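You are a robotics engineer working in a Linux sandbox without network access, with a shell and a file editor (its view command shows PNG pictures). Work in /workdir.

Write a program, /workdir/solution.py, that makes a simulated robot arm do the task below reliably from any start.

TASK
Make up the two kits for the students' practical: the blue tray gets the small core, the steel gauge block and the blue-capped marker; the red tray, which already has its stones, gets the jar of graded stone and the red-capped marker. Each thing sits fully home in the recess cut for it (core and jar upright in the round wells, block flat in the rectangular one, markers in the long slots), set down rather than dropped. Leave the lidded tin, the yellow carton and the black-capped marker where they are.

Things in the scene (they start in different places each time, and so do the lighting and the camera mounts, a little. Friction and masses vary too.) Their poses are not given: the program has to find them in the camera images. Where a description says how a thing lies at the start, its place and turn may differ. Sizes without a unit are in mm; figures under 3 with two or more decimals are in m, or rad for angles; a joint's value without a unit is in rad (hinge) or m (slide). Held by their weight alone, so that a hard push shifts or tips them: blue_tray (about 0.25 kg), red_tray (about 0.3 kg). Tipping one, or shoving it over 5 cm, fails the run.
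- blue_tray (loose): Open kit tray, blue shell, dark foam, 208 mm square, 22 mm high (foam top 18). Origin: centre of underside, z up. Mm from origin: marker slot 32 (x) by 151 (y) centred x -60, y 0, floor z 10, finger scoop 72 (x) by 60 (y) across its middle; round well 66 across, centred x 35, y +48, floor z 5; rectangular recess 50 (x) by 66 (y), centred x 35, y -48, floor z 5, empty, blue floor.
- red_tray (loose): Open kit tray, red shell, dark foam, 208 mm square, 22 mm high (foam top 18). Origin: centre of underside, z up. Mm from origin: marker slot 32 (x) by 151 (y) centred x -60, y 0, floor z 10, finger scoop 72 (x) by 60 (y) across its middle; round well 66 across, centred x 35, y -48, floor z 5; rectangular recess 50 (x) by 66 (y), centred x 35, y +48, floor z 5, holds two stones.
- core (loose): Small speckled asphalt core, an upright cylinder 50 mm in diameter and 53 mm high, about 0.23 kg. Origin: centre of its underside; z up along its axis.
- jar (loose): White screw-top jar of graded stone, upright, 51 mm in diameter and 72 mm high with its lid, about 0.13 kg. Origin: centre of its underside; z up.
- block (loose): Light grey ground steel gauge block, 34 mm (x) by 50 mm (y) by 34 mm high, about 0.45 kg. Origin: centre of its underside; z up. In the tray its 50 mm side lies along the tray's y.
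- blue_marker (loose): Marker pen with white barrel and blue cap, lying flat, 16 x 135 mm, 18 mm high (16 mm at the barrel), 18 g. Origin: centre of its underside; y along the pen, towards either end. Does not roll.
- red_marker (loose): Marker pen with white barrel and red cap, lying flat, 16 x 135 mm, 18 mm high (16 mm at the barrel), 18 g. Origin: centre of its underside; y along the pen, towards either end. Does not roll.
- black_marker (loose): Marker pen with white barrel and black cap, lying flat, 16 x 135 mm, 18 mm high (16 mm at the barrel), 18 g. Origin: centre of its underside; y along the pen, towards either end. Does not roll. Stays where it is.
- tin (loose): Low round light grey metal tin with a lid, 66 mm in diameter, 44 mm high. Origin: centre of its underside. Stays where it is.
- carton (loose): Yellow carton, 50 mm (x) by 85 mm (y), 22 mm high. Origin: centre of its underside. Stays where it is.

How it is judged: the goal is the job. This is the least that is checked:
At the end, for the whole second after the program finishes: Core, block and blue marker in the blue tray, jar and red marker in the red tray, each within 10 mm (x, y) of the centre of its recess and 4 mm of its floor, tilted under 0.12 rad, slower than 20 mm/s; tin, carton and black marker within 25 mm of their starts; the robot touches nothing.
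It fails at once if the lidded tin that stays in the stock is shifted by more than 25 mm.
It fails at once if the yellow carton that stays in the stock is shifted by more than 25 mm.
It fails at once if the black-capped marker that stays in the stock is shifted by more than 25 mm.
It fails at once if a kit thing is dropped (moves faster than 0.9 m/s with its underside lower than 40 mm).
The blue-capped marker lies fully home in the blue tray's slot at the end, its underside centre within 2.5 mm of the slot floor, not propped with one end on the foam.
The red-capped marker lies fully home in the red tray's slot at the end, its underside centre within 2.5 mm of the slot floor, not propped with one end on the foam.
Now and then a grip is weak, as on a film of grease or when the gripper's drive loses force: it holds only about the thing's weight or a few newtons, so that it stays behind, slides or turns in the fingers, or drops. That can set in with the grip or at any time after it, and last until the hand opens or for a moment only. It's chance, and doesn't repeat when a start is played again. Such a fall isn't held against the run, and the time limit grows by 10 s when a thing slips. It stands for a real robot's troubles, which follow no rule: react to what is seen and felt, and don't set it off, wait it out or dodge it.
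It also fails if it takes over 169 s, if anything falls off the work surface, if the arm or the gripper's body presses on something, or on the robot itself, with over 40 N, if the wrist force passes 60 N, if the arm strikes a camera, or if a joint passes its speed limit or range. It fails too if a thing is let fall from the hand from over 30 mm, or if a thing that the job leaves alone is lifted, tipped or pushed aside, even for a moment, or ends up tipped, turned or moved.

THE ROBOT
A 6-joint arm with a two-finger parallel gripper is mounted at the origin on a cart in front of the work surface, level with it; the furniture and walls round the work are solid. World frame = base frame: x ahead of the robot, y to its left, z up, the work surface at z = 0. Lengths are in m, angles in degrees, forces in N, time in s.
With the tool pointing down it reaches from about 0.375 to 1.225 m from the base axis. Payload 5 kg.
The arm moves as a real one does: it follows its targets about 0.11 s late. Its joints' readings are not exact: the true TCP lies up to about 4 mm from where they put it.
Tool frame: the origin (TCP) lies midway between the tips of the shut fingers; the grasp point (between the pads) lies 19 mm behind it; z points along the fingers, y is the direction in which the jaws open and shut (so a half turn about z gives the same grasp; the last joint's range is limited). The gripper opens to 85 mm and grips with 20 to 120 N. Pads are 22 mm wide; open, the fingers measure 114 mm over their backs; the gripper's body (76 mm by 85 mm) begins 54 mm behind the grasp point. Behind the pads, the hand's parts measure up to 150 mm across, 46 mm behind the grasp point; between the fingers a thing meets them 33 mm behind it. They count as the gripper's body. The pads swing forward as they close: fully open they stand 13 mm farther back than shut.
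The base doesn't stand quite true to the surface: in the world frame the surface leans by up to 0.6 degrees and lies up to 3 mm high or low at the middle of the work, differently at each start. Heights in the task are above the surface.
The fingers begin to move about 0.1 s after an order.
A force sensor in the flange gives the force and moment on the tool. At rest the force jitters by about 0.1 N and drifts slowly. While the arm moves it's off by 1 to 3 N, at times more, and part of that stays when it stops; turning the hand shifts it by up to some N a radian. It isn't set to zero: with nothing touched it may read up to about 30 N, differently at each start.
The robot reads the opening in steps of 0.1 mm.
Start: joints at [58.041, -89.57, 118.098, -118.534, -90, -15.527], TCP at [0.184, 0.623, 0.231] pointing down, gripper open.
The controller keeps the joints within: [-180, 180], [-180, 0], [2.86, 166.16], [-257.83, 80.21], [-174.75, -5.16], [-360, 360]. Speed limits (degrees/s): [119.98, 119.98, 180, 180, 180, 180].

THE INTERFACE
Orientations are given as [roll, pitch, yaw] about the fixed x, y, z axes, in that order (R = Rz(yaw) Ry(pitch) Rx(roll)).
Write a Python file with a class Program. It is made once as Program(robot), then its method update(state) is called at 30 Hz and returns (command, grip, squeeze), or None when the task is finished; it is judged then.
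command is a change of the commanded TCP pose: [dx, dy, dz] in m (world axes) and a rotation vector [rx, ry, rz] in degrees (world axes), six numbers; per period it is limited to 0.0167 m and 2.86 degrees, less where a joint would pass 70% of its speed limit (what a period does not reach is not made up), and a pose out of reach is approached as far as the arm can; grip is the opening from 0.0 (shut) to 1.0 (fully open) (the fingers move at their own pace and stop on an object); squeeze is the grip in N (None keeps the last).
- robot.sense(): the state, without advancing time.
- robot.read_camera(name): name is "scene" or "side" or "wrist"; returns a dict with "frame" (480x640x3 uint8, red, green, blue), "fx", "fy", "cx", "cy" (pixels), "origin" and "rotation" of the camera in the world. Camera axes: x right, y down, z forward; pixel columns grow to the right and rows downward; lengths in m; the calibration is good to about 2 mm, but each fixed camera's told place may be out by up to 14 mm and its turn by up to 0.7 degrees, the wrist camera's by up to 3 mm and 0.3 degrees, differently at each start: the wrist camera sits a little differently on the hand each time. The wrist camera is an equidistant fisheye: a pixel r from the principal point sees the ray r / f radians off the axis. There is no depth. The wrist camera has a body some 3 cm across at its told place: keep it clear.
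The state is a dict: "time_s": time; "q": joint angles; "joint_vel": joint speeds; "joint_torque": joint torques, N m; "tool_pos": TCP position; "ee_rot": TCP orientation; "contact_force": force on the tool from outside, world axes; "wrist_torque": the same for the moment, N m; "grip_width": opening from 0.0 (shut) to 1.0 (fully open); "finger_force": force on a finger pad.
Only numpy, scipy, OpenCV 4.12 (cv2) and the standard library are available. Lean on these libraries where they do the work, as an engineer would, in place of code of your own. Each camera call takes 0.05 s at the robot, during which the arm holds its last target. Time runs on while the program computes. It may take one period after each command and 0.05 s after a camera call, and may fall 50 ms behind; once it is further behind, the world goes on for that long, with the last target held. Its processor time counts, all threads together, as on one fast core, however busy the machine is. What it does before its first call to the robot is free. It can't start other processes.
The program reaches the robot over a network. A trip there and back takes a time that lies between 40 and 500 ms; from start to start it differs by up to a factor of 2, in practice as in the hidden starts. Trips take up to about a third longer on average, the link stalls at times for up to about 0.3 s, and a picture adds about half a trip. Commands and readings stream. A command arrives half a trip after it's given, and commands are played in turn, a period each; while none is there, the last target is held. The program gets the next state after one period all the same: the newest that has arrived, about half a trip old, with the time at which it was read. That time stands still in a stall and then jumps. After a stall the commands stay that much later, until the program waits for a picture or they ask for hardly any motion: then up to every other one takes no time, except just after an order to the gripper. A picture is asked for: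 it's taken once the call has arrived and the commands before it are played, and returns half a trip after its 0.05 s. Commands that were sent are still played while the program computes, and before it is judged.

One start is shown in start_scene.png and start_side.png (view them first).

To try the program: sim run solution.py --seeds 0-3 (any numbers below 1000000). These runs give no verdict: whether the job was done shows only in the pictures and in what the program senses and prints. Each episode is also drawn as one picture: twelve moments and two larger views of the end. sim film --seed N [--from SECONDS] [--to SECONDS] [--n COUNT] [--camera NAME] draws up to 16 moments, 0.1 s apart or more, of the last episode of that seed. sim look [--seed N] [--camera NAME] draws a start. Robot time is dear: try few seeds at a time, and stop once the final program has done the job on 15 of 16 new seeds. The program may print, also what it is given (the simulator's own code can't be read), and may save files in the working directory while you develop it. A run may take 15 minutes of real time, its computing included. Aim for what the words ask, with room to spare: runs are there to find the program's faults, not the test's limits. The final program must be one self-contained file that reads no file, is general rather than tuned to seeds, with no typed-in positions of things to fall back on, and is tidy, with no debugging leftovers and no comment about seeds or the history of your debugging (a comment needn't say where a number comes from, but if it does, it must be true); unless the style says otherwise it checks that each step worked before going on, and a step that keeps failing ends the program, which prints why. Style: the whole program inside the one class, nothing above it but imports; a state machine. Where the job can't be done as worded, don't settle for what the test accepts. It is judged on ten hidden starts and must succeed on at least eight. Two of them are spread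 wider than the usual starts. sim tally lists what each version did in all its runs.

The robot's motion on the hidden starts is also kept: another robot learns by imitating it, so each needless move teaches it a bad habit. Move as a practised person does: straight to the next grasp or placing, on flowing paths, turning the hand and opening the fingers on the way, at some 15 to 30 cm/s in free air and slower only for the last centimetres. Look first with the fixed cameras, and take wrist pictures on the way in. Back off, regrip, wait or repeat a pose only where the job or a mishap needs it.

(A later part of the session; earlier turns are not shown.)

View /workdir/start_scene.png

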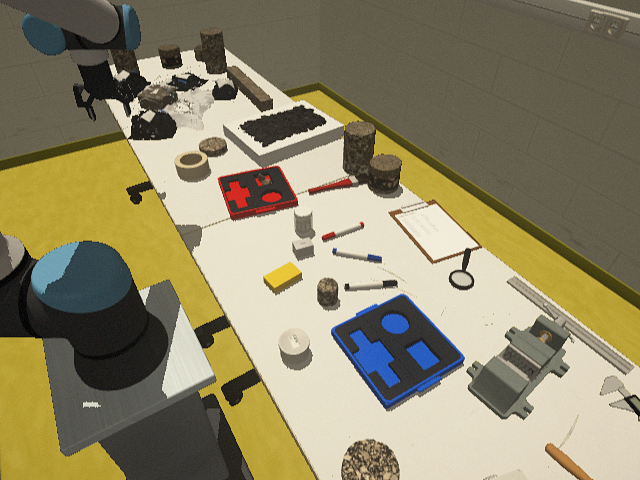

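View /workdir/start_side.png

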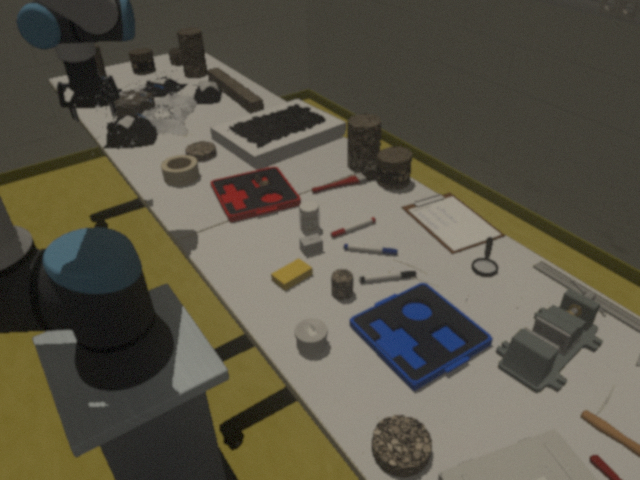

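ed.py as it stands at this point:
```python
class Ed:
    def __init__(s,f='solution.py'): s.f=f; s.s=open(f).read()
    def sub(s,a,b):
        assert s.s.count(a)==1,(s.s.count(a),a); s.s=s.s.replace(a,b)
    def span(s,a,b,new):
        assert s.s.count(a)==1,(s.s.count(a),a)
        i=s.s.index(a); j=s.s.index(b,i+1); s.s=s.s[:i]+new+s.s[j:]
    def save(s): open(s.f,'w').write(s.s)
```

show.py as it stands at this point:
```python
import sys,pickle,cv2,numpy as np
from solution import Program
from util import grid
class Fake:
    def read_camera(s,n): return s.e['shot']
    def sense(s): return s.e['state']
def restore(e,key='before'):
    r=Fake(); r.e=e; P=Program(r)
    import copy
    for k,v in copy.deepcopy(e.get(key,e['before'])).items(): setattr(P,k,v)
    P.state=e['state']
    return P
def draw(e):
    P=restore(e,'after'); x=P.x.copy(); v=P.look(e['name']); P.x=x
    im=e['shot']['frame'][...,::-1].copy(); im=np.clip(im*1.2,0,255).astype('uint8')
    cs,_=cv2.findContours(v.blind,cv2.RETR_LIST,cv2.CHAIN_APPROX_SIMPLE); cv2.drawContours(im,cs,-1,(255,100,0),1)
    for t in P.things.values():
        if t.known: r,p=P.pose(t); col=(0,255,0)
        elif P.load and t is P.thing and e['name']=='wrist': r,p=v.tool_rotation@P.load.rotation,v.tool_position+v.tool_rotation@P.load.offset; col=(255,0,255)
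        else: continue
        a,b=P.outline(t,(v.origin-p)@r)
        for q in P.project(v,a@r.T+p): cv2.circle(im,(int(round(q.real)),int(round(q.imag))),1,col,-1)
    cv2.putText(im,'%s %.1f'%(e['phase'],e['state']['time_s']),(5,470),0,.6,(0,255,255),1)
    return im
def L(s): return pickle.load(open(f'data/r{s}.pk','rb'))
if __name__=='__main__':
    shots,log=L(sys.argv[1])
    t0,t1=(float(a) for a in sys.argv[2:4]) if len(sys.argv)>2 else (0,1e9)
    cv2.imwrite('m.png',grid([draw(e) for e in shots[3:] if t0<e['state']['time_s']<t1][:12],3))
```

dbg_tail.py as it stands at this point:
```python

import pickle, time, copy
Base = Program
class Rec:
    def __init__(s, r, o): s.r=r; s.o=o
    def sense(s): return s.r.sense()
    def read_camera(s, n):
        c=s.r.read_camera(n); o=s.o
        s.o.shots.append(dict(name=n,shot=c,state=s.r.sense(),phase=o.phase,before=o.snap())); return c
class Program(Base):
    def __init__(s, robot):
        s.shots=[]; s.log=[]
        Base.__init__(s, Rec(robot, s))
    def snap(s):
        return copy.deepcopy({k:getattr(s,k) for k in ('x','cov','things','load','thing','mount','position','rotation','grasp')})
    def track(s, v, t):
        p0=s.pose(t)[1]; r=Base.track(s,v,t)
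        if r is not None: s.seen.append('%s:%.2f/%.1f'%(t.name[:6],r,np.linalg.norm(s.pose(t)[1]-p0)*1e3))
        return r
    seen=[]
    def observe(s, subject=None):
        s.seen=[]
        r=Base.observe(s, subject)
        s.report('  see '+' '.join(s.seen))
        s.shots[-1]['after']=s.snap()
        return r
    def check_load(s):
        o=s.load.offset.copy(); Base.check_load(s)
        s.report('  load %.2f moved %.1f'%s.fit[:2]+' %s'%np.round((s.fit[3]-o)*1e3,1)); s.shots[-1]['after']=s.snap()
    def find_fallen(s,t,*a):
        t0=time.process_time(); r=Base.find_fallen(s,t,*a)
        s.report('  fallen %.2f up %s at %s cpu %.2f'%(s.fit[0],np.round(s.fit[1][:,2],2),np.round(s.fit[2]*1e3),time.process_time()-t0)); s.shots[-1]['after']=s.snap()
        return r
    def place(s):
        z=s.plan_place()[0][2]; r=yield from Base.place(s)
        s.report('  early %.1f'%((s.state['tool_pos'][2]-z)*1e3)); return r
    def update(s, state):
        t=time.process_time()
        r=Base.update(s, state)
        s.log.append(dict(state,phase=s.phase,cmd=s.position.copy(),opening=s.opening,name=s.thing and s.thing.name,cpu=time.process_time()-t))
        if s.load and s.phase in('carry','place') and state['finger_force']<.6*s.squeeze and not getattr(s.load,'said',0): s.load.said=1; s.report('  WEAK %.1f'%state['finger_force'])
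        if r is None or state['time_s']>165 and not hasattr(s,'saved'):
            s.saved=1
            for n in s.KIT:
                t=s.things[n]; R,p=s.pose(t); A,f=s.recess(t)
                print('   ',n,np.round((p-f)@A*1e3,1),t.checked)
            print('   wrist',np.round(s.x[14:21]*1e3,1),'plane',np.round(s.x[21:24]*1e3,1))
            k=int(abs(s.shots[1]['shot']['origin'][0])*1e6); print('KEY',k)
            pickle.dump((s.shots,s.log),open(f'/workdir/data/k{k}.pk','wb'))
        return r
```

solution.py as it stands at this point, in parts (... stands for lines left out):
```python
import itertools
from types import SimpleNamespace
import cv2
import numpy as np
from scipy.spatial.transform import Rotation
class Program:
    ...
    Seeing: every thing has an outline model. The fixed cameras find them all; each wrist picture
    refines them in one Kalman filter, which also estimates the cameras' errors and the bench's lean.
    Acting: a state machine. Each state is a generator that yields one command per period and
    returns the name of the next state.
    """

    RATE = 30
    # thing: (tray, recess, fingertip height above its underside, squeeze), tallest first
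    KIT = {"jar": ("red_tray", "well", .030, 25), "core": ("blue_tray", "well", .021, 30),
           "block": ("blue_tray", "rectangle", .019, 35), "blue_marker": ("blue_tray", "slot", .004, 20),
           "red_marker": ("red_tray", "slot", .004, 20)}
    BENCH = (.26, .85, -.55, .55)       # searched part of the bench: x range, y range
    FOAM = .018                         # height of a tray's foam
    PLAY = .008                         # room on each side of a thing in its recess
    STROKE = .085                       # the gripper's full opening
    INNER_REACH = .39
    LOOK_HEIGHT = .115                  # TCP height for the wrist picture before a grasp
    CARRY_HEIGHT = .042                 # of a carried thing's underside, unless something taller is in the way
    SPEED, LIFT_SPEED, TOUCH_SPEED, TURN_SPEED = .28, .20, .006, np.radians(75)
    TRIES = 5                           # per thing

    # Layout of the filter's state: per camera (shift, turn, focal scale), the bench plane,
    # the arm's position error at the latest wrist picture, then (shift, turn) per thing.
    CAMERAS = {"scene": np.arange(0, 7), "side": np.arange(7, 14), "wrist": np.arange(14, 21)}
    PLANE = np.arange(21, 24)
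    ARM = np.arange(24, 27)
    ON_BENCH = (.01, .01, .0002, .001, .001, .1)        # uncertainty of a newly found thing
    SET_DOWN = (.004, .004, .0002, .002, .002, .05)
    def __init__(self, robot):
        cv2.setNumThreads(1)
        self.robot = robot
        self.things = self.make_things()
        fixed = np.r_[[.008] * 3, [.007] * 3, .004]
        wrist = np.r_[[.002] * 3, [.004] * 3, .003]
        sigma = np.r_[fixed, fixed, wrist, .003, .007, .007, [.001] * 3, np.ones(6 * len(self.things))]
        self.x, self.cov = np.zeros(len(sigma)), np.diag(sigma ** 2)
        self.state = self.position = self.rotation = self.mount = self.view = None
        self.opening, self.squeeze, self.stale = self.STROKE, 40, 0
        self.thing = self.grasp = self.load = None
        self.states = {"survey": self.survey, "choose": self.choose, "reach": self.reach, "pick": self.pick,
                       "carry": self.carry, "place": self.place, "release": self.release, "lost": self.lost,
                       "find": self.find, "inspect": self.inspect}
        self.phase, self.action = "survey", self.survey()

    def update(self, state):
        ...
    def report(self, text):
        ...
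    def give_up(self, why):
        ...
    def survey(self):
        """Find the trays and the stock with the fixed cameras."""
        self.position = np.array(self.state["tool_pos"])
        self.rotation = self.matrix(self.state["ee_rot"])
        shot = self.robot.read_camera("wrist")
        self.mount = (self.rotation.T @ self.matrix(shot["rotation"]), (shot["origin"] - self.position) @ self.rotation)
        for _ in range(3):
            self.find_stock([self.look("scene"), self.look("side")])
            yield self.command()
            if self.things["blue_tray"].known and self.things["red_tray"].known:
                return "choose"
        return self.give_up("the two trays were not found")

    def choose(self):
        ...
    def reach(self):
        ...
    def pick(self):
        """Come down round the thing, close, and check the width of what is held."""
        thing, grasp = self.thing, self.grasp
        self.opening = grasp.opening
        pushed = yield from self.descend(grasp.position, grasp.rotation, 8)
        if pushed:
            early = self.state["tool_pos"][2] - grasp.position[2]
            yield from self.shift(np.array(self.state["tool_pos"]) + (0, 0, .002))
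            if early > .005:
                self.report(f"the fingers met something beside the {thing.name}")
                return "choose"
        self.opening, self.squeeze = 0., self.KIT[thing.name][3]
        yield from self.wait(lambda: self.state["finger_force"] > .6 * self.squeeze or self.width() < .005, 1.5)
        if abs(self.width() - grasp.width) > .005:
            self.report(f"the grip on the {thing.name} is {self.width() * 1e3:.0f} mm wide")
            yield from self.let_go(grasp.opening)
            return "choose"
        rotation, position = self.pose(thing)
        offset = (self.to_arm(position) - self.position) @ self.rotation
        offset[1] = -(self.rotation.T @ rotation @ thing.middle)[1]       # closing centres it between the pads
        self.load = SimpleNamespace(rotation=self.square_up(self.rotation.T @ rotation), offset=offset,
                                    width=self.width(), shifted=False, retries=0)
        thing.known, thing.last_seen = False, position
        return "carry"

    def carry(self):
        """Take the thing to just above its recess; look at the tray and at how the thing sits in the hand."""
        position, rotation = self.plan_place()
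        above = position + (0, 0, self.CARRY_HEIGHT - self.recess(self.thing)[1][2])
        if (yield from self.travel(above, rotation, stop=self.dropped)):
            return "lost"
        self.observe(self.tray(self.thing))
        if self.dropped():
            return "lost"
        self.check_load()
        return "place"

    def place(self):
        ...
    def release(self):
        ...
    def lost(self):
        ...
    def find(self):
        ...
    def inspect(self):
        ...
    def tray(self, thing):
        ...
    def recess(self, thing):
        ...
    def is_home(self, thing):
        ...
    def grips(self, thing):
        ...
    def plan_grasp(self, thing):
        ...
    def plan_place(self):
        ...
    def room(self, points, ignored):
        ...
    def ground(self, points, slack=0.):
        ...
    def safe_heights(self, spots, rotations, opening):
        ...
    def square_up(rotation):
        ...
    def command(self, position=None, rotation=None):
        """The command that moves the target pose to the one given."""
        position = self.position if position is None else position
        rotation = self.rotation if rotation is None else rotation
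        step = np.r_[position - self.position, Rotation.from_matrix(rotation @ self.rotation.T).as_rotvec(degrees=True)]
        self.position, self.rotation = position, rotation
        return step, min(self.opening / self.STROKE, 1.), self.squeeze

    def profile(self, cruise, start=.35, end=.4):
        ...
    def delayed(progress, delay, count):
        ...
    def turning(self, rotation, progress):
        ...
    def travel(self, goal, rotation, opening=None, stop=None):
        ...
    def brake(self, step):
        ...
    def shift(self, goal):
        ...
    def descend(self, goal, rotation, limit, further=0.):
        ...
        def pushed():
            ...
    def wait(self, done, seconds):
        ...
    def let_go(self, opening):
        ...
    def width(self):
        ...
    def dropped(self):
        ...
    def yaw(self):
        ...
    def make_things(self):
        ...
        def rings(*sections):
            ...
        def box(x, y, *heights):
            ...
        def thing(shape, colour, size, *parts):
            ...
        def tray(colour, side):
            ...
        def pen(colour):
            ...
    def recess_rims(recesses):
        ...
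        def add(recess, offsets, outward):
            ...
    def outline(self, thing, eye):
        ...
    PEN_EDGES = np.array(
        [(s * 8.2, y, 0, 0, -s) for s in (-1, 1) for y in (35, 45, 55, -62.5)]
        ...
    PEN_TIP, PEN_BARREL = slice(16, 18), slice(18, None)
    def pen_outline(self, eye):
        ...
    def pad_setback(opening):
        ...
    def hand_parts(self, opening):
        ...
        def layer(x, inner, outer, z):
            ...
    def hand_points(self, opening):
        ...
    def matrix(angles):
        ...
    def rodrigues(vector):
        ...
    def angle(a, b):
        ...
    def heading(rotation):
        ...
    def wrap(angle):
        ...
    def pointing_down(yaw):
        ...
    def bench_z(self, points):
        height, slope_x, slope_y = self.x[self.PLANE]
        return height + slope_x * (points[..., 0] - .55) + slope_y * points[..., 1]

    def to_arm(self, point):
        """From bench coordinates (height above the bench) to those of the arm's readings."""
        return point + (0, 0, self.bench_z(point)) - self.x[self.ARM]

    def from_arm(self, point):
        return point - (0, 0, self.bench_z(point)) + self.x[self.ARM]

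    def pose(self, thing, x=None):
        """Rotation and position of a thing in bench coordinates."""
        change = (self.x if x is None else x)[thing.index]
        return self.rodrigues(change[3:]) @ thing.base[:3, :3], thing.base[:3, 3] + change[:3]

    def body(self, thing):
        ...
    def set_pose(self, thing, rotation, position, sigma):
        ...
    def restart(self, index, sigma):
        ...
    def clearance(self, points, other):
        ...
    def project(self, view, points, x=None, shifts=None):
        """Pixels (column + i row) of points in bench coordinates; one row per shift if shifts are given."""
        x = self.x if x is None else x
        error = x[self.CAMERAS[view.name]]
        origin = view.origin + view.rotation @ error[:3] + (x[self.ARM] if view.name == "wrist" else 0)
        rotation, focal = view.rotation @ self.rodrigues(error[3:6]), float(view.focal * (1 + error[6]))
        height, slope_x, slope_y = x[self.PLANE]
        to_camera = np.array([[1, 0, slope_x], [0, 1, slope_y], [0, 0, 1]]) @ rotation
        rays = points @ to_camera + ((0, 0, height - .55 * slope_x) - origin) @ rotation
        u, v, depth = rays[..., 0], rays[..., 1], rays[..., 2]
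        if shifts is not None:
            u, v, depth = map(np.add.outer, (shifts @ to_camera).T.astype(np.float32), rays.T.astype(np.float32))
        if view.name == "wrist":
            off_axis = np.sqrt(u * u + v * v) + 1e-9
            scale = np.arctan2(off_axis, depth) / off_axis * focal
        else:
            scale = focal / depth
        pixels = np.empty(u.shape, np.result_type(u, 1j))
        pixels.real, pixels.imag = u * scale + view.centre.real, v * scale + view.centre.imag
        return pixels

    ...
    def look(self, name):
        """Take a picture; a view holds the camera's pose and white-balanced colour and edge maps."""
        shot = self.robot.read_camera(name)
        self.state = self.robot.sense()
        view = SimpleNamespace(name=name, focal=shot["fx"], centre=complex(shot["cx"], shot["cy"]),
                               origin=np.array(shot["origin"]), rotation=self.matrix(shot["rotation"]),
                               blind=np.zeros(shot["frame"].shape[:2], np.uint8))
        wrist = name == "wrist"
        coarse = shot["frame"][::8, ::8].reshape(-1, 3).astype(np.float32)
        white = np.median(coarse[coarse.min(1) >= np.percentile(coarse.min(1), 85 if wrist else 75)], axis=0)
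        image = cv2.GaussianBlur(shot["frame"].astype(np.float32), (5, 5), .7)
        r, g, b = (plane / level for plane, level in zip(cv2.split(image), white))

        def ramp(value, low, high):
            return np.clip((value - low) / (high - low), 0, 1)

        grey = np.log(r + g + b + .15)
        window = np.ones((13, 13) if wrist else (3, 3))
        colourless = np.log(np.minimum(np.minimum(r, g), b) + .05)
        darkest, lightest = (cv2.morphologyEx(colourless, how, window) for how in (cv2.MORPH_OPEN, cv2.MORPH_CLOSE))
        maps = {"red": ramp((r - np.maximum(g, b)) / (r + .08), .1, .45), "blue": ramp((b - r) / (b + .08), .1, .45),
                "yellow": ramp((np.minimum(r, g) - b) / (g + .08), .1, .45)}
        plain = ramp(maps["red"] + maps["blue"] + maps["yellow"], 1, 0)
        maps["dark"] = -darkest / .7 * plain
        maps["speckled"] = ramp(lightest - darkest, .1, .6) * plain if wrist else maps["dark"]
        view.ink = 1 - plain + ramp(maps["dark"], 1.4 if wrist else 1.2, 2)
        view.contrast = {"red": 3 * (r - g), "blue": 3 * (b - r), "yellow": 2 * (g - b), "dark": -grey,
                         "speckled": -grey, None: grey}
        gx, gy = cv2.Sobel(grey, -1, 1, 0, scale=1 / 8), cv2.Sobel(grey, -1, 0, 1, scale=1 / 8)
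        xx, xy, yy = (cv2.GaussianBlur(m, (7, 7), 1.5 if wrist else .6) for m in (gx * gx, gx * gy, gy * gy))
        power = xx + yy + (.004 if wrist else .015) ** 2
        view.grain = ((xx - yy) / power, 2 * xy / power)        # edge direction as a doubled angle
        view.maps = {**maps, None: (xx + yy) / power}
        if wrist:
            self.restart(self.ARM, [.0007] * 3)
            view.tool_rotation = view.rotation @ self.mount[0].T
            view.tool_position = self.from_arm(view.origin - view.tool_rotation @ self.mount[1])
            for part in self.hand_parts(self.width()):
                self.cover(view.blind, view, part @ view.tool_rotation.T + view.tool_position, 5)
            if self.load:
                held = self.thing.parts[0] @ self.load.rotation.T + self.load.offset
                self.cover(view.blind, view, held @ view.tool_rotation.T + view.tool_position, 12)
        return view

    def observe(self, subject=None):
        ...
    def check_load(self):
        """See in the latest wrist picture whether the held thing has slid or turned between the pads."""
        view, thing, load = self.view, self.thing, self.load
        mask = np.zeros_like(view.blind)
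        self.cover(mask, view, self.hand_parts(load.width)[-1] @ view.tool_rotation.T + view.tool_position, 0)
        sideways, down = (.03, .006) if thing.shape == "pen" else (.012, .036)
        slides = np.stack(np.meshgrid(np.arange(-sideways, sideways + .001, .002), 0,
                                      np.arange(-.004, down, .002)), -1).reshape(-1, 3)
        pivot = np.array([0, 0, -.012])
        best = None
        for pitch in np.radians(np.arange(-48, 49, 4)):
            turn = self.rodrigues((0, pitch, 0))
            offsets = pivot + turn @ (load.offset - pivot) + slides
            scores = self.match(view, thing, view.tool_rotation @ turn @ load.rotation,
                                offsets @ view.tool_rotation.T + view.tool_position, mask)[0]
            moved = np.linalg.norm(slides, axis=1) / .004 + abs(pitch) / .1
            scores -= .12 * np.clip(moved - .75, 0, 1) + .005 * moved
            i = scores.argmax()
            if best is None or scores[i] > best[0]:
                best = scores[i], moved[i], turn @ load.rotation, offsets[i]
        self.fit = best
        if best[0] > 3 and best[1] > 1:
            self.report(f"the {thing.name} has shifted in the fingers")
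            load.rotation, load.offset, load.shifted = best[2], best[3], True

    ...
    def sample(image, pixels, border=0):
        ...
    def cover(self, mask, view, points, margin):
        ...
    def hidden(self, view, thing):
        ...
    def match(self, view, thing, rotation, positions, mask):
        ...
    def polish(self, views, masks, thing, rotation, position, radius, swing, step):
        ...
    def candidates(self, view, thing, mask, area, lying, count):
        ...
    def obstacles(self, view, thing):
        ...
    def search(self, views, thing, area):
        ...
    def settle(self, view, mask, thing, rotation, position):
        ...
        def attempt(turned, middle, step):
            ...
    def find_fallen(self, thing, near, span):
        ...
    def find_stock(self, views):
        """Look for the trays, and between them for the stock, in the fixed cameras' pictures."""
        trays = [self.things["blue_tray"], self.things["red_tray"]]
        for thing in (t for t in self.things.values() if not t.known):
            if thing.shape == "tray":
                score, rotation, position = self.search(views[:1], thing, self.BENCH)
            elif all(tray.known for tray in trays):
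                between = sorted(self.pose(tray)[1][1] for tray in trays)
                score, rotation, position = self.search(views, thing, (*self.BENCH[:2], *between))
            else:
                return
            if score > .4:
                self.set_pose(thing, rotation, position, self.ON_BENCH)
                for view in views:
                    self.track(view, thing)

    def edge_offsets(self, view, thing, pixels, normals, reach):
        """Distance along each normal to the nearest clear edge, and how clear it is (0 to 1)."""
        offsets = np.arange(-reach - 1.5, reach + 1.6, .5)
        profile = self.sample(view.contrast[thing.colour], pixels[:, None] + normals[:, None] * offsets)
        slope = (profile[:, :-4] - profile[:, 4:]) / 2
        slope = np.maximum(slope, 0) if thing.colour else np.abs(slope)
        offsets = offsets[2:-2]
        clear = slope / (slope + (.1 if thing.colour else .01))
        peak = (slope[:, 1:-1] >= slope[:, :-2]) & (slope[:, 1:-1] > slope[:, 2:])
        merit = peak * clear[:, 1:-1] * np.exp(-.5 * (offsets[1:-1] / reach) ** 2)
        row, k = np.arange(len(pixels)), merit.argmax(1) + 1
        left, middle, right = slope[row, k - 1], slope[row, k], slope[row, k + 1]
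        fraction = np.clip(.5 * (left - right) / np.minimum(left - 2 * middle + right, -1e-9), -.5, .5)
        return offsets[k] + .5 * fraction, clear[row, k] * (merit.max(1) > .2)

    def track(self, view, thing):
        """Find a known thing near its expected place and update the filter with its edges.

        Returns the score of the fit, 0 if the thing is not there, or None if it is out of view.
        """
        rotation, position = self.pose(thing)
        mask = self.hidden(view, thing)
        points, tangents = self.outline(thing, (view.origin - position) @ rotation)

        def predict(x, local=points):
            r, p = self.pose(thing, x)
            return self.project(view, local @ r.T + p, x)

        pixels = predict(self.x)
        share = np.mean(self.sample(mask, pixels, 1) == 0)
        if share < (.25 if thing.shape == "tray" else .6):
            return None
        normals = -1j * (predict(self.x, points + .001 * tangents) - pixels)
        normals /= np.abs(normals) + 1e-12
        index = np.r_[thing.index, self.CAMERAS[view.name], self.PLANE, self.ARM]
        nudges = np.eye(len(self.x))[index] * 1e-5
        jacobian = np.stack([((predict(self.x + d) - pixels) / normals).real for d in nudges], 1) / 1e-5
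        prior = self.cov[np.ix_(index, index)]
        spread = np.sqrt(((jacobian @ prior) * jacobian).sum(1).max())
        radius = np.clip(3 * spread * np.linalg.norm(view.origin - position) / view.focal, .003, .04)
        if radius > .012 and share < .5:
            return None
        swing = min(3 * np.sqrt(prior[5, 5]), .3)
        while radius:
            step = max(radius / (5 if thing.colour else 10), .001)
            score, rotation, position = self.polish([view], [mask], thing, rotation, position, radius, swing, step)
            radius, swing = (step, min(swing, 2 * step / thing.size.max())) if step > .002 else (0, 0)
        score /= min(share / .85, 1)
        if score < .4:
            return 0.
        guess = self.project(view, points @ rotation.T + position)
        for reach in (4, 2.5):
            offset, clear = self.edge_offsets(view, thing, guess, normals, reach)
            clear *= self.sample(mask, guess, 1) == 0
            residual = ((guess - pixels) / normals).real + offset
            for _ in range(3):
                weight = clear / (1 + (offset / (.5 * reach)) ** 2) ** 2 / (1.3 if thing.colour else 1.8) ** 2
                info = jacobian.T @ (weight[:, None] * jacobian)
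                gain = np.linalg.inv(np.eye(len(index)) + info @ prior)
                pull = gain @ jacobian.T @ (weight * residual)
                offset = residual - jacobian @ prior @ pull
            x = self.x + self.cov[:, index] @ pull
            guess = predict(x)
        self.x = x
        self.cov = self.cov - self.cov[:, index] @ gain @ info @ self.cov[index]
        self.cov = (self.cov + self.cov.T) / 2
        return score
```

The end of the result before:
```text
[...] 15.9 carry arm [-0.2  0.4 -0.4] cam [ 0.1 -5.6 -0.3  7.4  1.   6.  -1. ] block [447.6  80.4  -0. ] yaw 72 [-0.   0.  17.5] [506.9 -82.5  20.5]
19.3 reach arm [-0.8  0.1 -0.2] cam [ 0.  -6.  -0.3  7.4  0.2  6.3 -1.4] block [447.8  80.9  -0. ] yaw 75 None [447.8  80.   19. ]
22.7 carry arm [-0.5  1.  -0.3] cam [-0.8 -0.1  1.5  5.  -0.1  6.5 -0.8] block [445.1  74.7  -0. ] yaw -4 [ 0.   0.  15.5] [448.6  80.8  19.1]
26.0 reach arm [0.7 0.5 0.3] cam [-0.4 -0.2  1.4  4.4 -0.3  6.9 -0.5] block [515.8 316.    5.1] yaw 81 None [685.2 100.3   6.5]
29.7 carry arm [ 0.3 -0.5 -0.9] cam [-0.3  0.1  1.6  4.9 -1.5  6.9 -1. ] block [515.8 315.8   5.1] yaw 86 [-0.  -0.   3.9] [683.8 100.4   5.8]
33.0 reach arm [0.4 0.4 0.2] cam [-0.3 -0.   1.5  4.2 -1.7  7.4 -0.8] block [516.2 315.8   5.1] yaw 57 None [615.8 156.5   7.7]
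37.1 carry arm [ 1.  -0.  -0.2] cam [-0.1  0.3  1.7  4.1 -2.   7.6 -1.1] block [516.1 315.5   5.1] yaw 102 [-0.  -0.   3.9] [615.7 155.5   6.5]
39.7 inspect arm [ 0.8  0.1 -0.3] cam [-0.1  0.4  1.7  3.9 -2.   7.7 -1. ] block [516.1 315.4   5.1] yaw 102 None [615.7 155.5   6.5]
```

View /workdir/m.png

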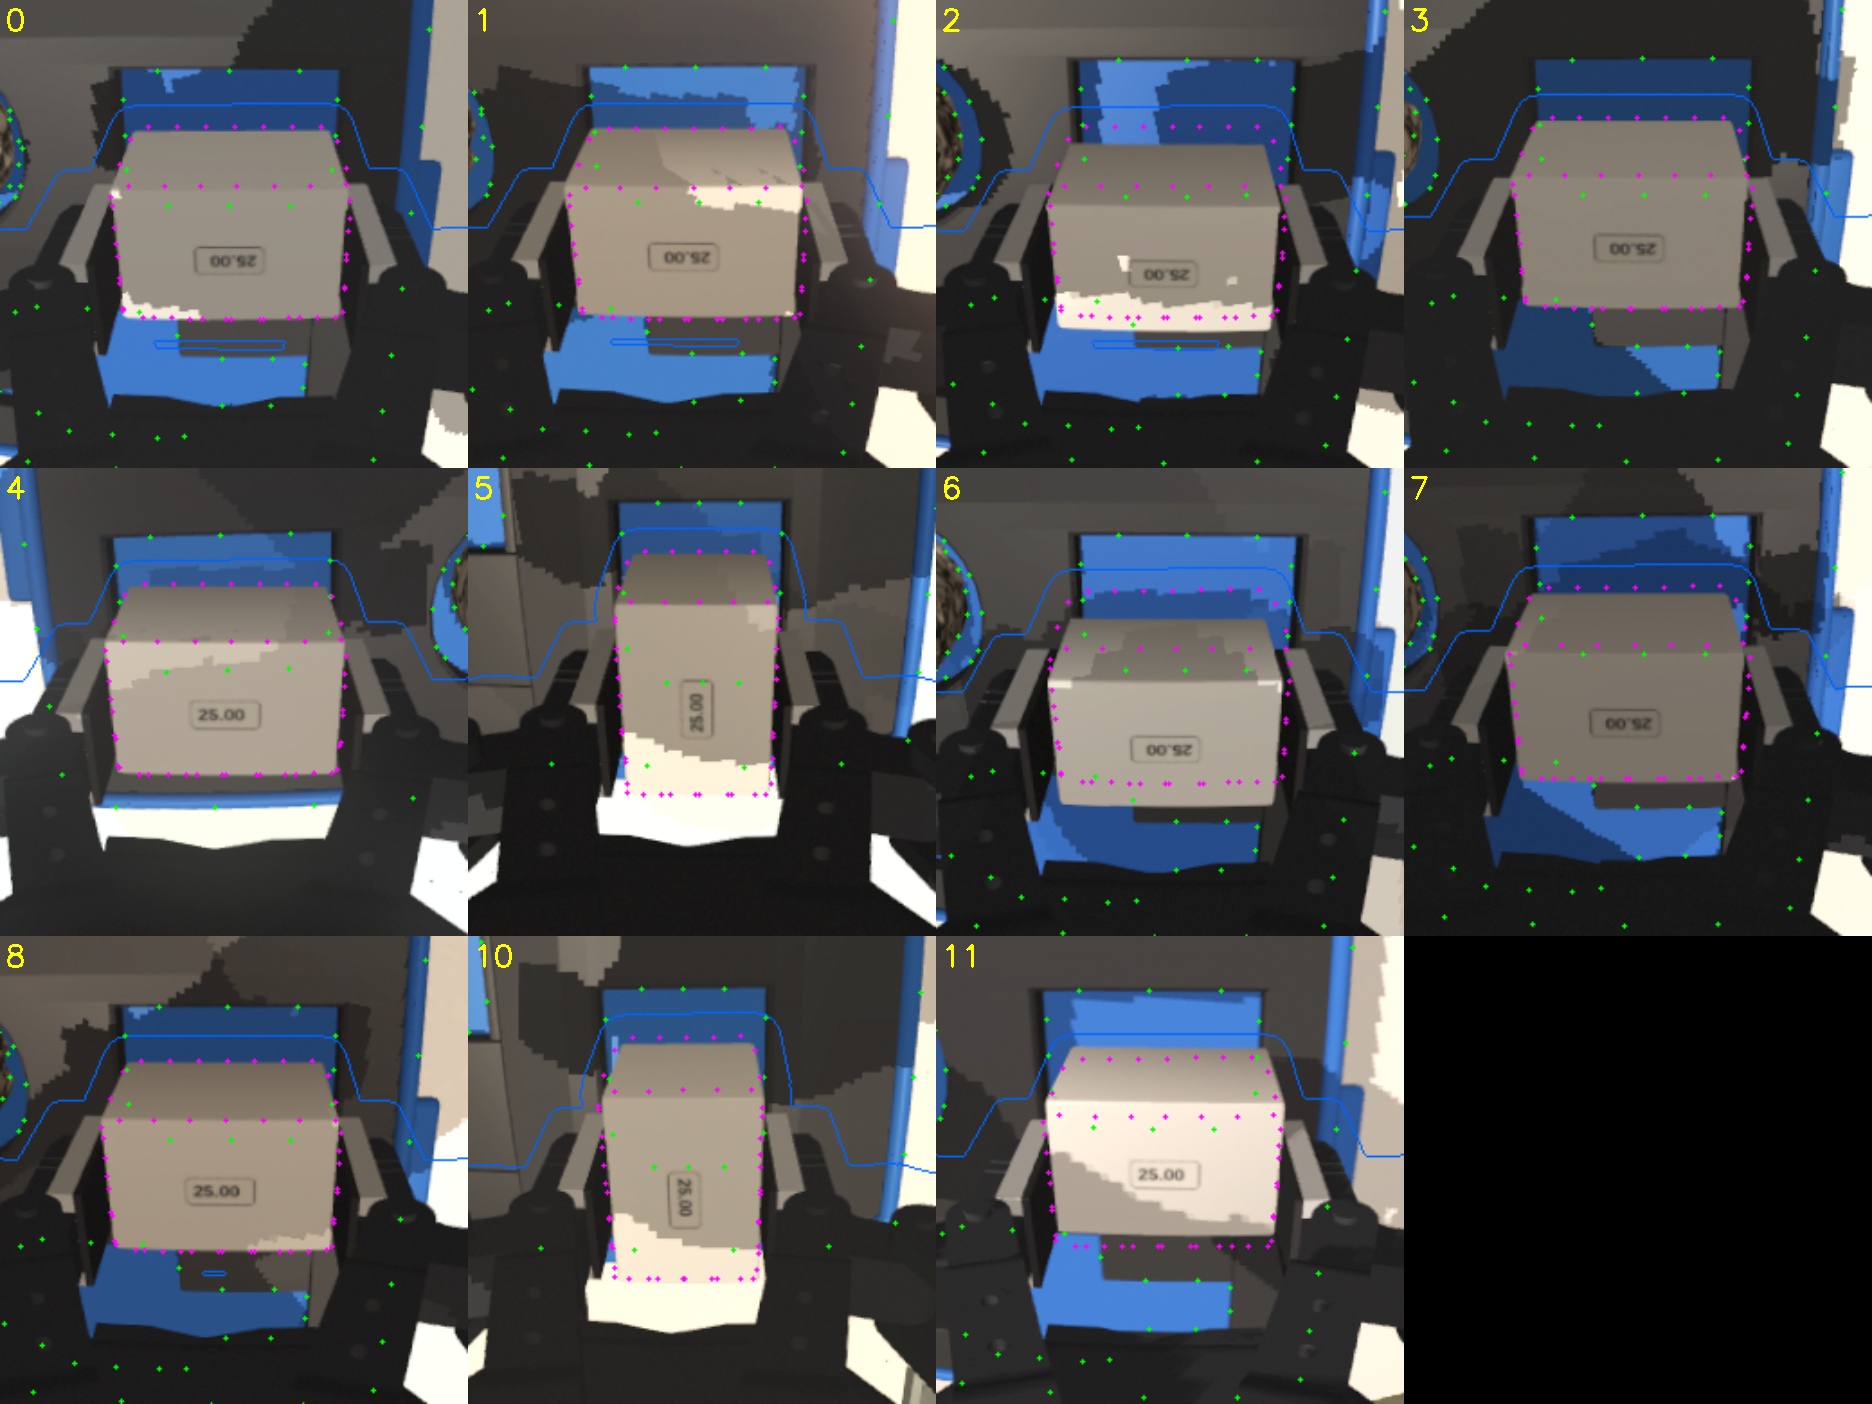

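```bash
cd /workdir; python3 - <<'E'
from ed import Ed
e=Ed()
e.span("    # thing: (tray","    BENCH =",'''    # thing: (tray, recess, fingertip height above its underside), tallest first
    KIT = {"jar": ("red_tray", "well", .030), "core": ("blue_tray", "well", .021),
           "block": ("blue_tray", "rectangle", .019), "blue_marker": ("blue_tray", "slot", .004),
           "red_marker": ("red_tray", "slot", .004)}
    SQUEEZE = 20                        # ample for these weights, and a knock slides the thing in the fingers
''')
e.sub("self.opening, self.squeeze, self.stale = self.STROKE, 40, 0","self.opening, self.stale = self.STROKE, 0")
e.sub("1.), self.squeeze","1.), self.SQUEEZE")
e.span("    # Layout of the filter","    ON_BENCH",'''    # Layout of the filter's state: per camera (shift, turn, focal scale), the bench plane, the arm's lasting
    # turn error, its further (shift, turn) error at the latest wrist picture, then (shift, turn) per thing.
    CAMERAS = {"scene": np.arange(0, 7), "side": np.arange(7, 14), "wrist": np.arange(14, 21)}
    PLANE, ARM_TURN, ARM = np.arange(21, 24), np.arange(24, 27), np.arange(27, 33)
''')
e.sub("wrist = np.r_[[.002] * 3, [.004] * 3, .003]","wrist = np.r_[[.002] * 3, [.003] * 3, .002]")
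e.sub(".007, .007, [.001] * 3, np.ones(6 * len(self.things))]",".007, .007, .004, .004, .008, np.ones(6 + 6 * len(self.things))]")
e.sub("self.bench_z(point)) - self.x[self.ARM]","self.bench_z(point)) - self.x[self.ARM[:3]]")
e.sub("self.bench_z(point)) + self.x[self.ARM]","self.bench_z(point)) + self.x[self.ARM[:3]]")
e.span("        origin = view.origin + view.rotation @ error[:3]","        height, slope_x",'''        origin, rotation = view.origin + view.rotation @ error[:3], view.rotation @ self.rodrigues(error[3:6])
        focal = float(view.focal * (1 + error[6]))
        if view.name == "wrist":
            turn = self.rodrigues(x[self.ARM_TURN] + x[self.ARM[3:]])
            origin, rotation = view.tcp + x[self.ARM[:3]] + turn @ (origin - view.tcp), turn @ rotation
''')
e.span("            self.restart(self.ARM, [.0007] * 3)","        return view\n",'''            if self.mount is None:      # the first picture is taken at rest
                self.mount = (self.rotation.T @ view.rotation, (view.origin - self.position) @ self.rotation)
            view.tool = view.rotation @ self.mount[0].T
            view.tcp = view.origin - view.tool @ self.mount[1]
            self.restart(self.ARM, [.001] * 3 + [.0015] * 3)
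            for part in self.hand_parts(self.width()):
                self.cover(view.blind, view, self.from_tool(view, part), 4)
            if self.load:
                held = self.thing.parts[0] @ self.load.rotation.T + self.load.offset
                self.cover(view.blind, view, self.from_tool(view, held), 12)
''')
e.sub('''    def pose(self, thing, x=None):''','''    def from_tool(self, view, points):
        """From the tool frame, as it stood in a wrist picture, to bench coordinates."""
        turn = self.rodrigues(self.x[self.ARM_TURN] + self.x[self.ARM[3:]])
        return points @ (turn @ view.tool).T + self.from_arm(view.tcp)

    def pose(self, thing, x=None):''')
e.span('''        shot = self.robot.read_camera("wrist")
''',"        for _ in range(3):",'''        self.calibrate_on_fingers(self.look("wrist"))
''')
e.span("        normals = -1j * (predict(self.x, points","        prior =",'''        index = np.r_[thing.index, self.CAMERAS[view.name], self.PLANE]
        if view.name == "wrist":
            index = np.r_[index, self.ARM_TURN, self.ARM]
        edges = self.linearise(predict, points, tangents, index)
''')
e.sub("((jacobian @ prior) * jacobian)","((edges.jacobian @ prior) * edges.jacobian)")
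e.sub("def predict(x, local=points):","def predict(x, local):")
e.sub('''        pixels = predict(self.x)
        share = np.mean(self.sample(mask, pixels, 1) == 0)''','''        share = np.mean(self.sample(mask, predict(self.x, points), 1) == 0)''')
i=e.s.index("        guess = self.project(view, points @ rotation.T + position)")
e.s=e.s[:i]+'''        noise = (1.3 if thing.colour else 1.8) * (1 if view.name == "wrist" else 1.5)
        self.absorb(view, thing.colour, edges, self.project(view, points @ rotation.T + position), mask, (4, 2.5), noise)
        return score

    def calibrate_on_fingers(self, view):
        """Learn how the wrist camera sits on the hand from the edges of the open pads."""
        half, tip = self.width() / 2 + .0004, -self.pad_setback(self.width())
        points, tangents = [], []
        for s in (-1, 1):
            points += [(.0105, s * (half + y), tip) for y in (.002, .0035, .005)]
            points += [(x, s * half, tip) for x in (-.004, 0, .004, .007)]
            points += [(-.0105, s * half, tip - z) for z in (.008, .014, .020, .026)]
            tangents += [(0, 1, 0)] * 3 + [(s, 0, 0)] * 4 + [(0, 0, s)] * 4

        def predict(x, local):
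            return self.project(view, local @ view.tool.T + view.tcp, x)

        edges = self.linearise(predict, np.array(points), np.array(tangents), self.CAMERAS["wrist"])
        self.absorb(view, "dark", edges, edges.pixels, np.zeros_like(view.blind), (14, 5, 2.5), 1.5)

    def linearise(self, predict, points, tangents, index):
        """Where edge points are expected, and how they move along their normals with part of the state."""
        pixels = predict(self.x, points)
        normals = -1j * (predict(self.x, points + .001 * tangents) - pixels)
        normals /= np.abs(normals) + 1e-12
        nudges = np.eye(len(self.x))[index] * 1e-5
        jacobian = np.stack([((predict(self.x + d, points) - pixels) / normals).real for d in nudges], 1) / 1e-5
        return SimpleNamespace(predict=predict, points=points, index=index, pixels=pixels, normals=normals,
                               jacobian=jacobian)

    def absorb(self, view, colour, edges, guess, mask, reaches, noise):
        """Kalman update with the edges found near `guess`, re-measured as the fit closes in; outliers fade."""
        index, jacobian = edges.index, edges.jacobian
        prior = self.cov[np.ix_(index, index)]
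        for reach in reaches:
            offset, clear = self.edge_offsets(view.contrast[colour], colour, guess, edges.normals, reach)
            clear *= self.sample(mask, guess, 1) == 0
            residual = ((guess - edges.pixels) / edges.normals).real + offset
            for _ in range(3):
                weight = clear / (1 + (offset / (.5 * reach)) ** 2) ** 2 / noise ** 2
                info = jacobian.T @ (weight[:, None] * jacobian)
                gain = np.linalg.inv(np.eye(len(index)) + info @ prior)
                pull = gain @ jacobian.T @ (weight * residual)
                offset = residual - jacobian @ prior @ pull
            x = self.x + self.cov[:, index] @ pull
            guess = edges.predict(x, edges.points)
        self.x = x
        self.cov = self.cov - self.cov[:, index] @ gain @ info @ self.cov[index]
        self.cov = (self.cov + self.cov.T) / 2
        self.res = offset, clear
'''
e.sub("def edge_offsets(self, view, thing, pixels, normals, reach):","def edge_offsets(self, image, signed, pixels, normals, reach):")
e.sub("self.sample(view.contrast[thing.colour], pixels[:, None]","self.sample(image, pixels[:, None]")
e.sub("np.maximum(slope, 0) if thing.colour else","np.maximum(slope, 0) if signed else").__class__
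e.sub("(.1 if thing.colour else .01)","(.1 if signed else .01)")
e.sub('''                for view in views:
                    self.track(view, thing)
''','''                for view in views:
                    self.track(view, thing)
                self.cov[thing.index, thing.index] += np.square([.0015, .0015, 0, 0, 0, .01])   # coarse pixels
''')
e.span("        self.opening, self.squeeze = 0.","    def carry(",'''        self.opening = 0.
        widths = [1., 1.]

        def closed():
            if not self.stale:
                widths.append(self.width())
            return widths[-1] < .003 or self.state["finger_force"] > 1 and abs(widths[-1] - widths[-2]) < .001

        yield from self.wait(closed, 1.5)
        if abs(self.width() - grasp.width) > .005:
            self.report(f"the grip on the {thing.name} is {self.width() * 1e3:.0f} mm wide")
            yield from self.let_go(grasp.opening)
            return "choose"
        self.take_hold()
        return "carry"

    def take_hold(self):
        """Note how the thing sits in the hand; closing has squared and centred it between the pads."""
        rotation, position = self.pose(self.thing)
        middle = (self.to_arm(position + rotation @ self.thing.middle) - self.position) @ self.rotation * (1, 0, 1)
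        rotation = self.square_up(self.rotation.T @ rotation)
        self.load = SimpleNamespace(rotation=rotation, offset=middle - rotation @ self.thing.middle,
                                    width=self.width(), weak=False, shifted=False, retries=0)
        self.thing.known, self.thing.last_seen = False, position

''')
e.sub("self.hand_parts(load.width)[-1] @ view.tool_rotation.T + view.tool_position","self.from_tool(view, self.hand_parts(load.width)[-1])")
e.sub('''view.tool_rotation @ turn @ load.rotation,
                                offsets @ view.tool_rotation.T + view.tool_position, mask)''','''view.tool @ turn @ load.rotation, self.from_tool(view, offsets), mask)''')
e.save()
e=Ed('show.py')
e.sub("r,p=v.tool_rotation@P.load.rotation,v.tool_position+v.tool_rotation@P.load.offset","r,p=v.tool@P.load.rotation,P.from_tool(v,P.load.offset)")
e.save()
e=Ed('dbg_tail.py'); e.sub("s.squeeze","s.SQUEEZE"); e.sub("np.round(s.x[21:24]*1e3,1)","np.round(s.x[21:27]*1e3,1)"); e.save()
E
cat > replay.py <<'E'
from show import *
import copy
np.set_printoptions(precision=1,suppress=True,linewidth=200)
def replay(s,verbose=True):
    shots,log=L(s); r=Fake(); P=Program(r); P.report=lambda t:0
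    r.e=shots[0]; P.state=log[0]; P.position=np.array(log[0]['tool_pos']); P.rotation=P.matrix(log[0]['ee_rot'])
    P.calibrate_on_fingers(P.look('wrist')); f0=P.x[14:21]*1e3; res=P.res
    vs=[]
    for e in shots[1:3]: r.e=e; vs.append(P.look(e['name']))
    P.find_stock(vs); out=[]; done=set()
    for e in shots[3:]:
        b=e['before']; r.e=e; P.thing=P.things[b['thing'].name]; P.load=None
        if P.thing.name in done: continue
        if e['phase']=='carry':
            P.position,P.rotation=b['grasp'].position,b['grasp'].rotation; P.state=e['state']; P.take_hold()
        P.position,P.rotation=b['position'],b['rotation']
        P.observe(P.tray(P.thing) if P.load else P.thing)
        if P.load:
            done.add(P.thing.name)
            d=dict(e); d['before']=d['after']=copy.deepcopy({k:getattr(P,k) for k in ('x','cov','things','load','thing','mount','position','rotation')}); out.append(d)
    if verbose: print(s,'fingers',f0,'end',P.x[14:21]*1e3,'plane/turn',P.x[21:27]*1e3)
    return out,res
if __name__=='__main__':
    O=[];R=[]
    for s in sys.argv[1:]:
        o,res=replay(s); R.append(res)
        for d in o: d['seed']=s
        O+=o
    print(np.mean([r[0] for r in R],0),np.std([r[0] for r in R],0),np.mean([r[1] for r in R],0),sep='\n')
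    pickle.dump(O,open('data/held.pk','wb'))
    ims=[]
    for d in O:
        if d['after']['thing'].name!='red_marker': ims.append(draw(d)[130:450,200:440]); cv2.putText(ims[-1],d['seed'],(5,30),0,1,(0,255,255),2)
    cv2.imwrite('m.png',grid(ims,8))
E
export OMP_NUM_THREADS=1 OPENBLAS_NUM_THREADS=1; python3 replay.py 0 1 2 3 4 5 6 7 8 10 11
```

View /workdir/m.png

```text
0 fingers [-0.8 -1.8  1.1  0.8 -0.2  0.3  0.2] end [-0.9 -1.8  1.4  0.   0.2  1.3  0.6] plane/turn [ 2.1 -2.1  4.8  0.8  2.4 -7.8]
1 fingers [ 1.9 -1.4  0.7  0.6  0.6 -0.5  0.1] end [ 1.9 -1.   1.2  1.9  0.8  0.7  0.3] plane/turn [ -0.9  -3.8   1.    3.5  -1.3 -10.4]
2 fingers [-0.3 -1.9  0.1  0.7 -0.3 -0.1  0. ] end [-0.3 -1.5  0.3  1.8 -1.1  0.  -0.3] plane/turn [-1.7 -0.7  7.   3.8  3.4 -3.6]
3 fingers [ 0.  -0.4  1.7  0.4  0.  -0.1  0.3] end [ 0.1 -0.3  1.8 -0.  -0.2  1.   1.1] plane/turn [-2.3  4.5  3.2  2.6  2.4 -8.6]
4 fingers [-0.   0.9 -1.1 -0.3 -0.   0.2 -0.2] end [ 0.1  1.1 -0.7  0.6 -1.1  1.2  0.1] plane/turn [  1.4  -9.6   0.5   3.3   1.3 -10.5]
5 fingers [-0.6  2.1  0.3 -0.5 -0.4 -0.6  0. ] end [-0.4  2.1  0.4 -0.4 -1.7 -0.2 -0.1] plane/turn [-1.7 -3.1  9.3  2.5  1.2 -6.1]
6 fingers [-0.8 -0.9  2.4  0.6 -0.3  0.1  0.4] end [-0.8 -0.8  2.5  1.6 -0.3  1.1 -0.2] plane/turn [ 2.1 -4.6  0.3  3.4 -1.5 -7.8]
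7 fingers [ 0.9 -0.6  1.2  0.4  0.2 -0.3  0.2] end [ 1.2 -0.4  1.5  0.5 -2.   0.5  0.1] plane/turn [  0.9   0.4   8.3   2.    2.5 -11.4]
8 fingers [ 0.9 -1.1  1.   0.5  0.3 -0.4  0.2] end [ 1.1 -0.9  1.5  0.4 -1.5 -0.2 -0.2] plane/turn [-0.9 -3.8  0.1  1.8  1.1 -5.1]
10 fingers [ 1.8 -1.2 -0.6  0.4  0.6 -0.2 -0.1] end [ 1.9 -1.3 -0.8  1.9  0.1  1.1 -1. ] plane/turn [ 1.  -5.3  3.9  3.1 -1.3 -9.8]
11 fingers [-0.7 -1.8 -0.3  0.6 -0.4 -0.2 -0.1] end [-0.5 -1.6 -0.3  0.6 -3.   0.2  0.2] plane/turn [-3.   4.7 -3.6  1.   1.3 -9.7]
[-1.2 -0.8 -0.6  0.3  0.4  0.2  0.3 -0.7 -0.7 -0.7 -0.5 -1.1 -0.5 -0.5  0.2  0.1  0.2  0.3 -0.8 -0.9 -0.9 -0.7]
[0.5 0.8 0.6 0.3 0.3 0.2 0.4 0.4 0.4 0.4 0.3 0.5 0.4 0.4 0.3 0.3 0.2 0.2 0.3 0.3 0.4 1.5]
[0.9 0.7 0.6 0.9 0.9 0.9 0.9 0.9 0.9 0.9 0.8 0.8 0.7 0.7 0.9 0.9 0.9 0.9 0.9 0.9 0.9 0.4]
```

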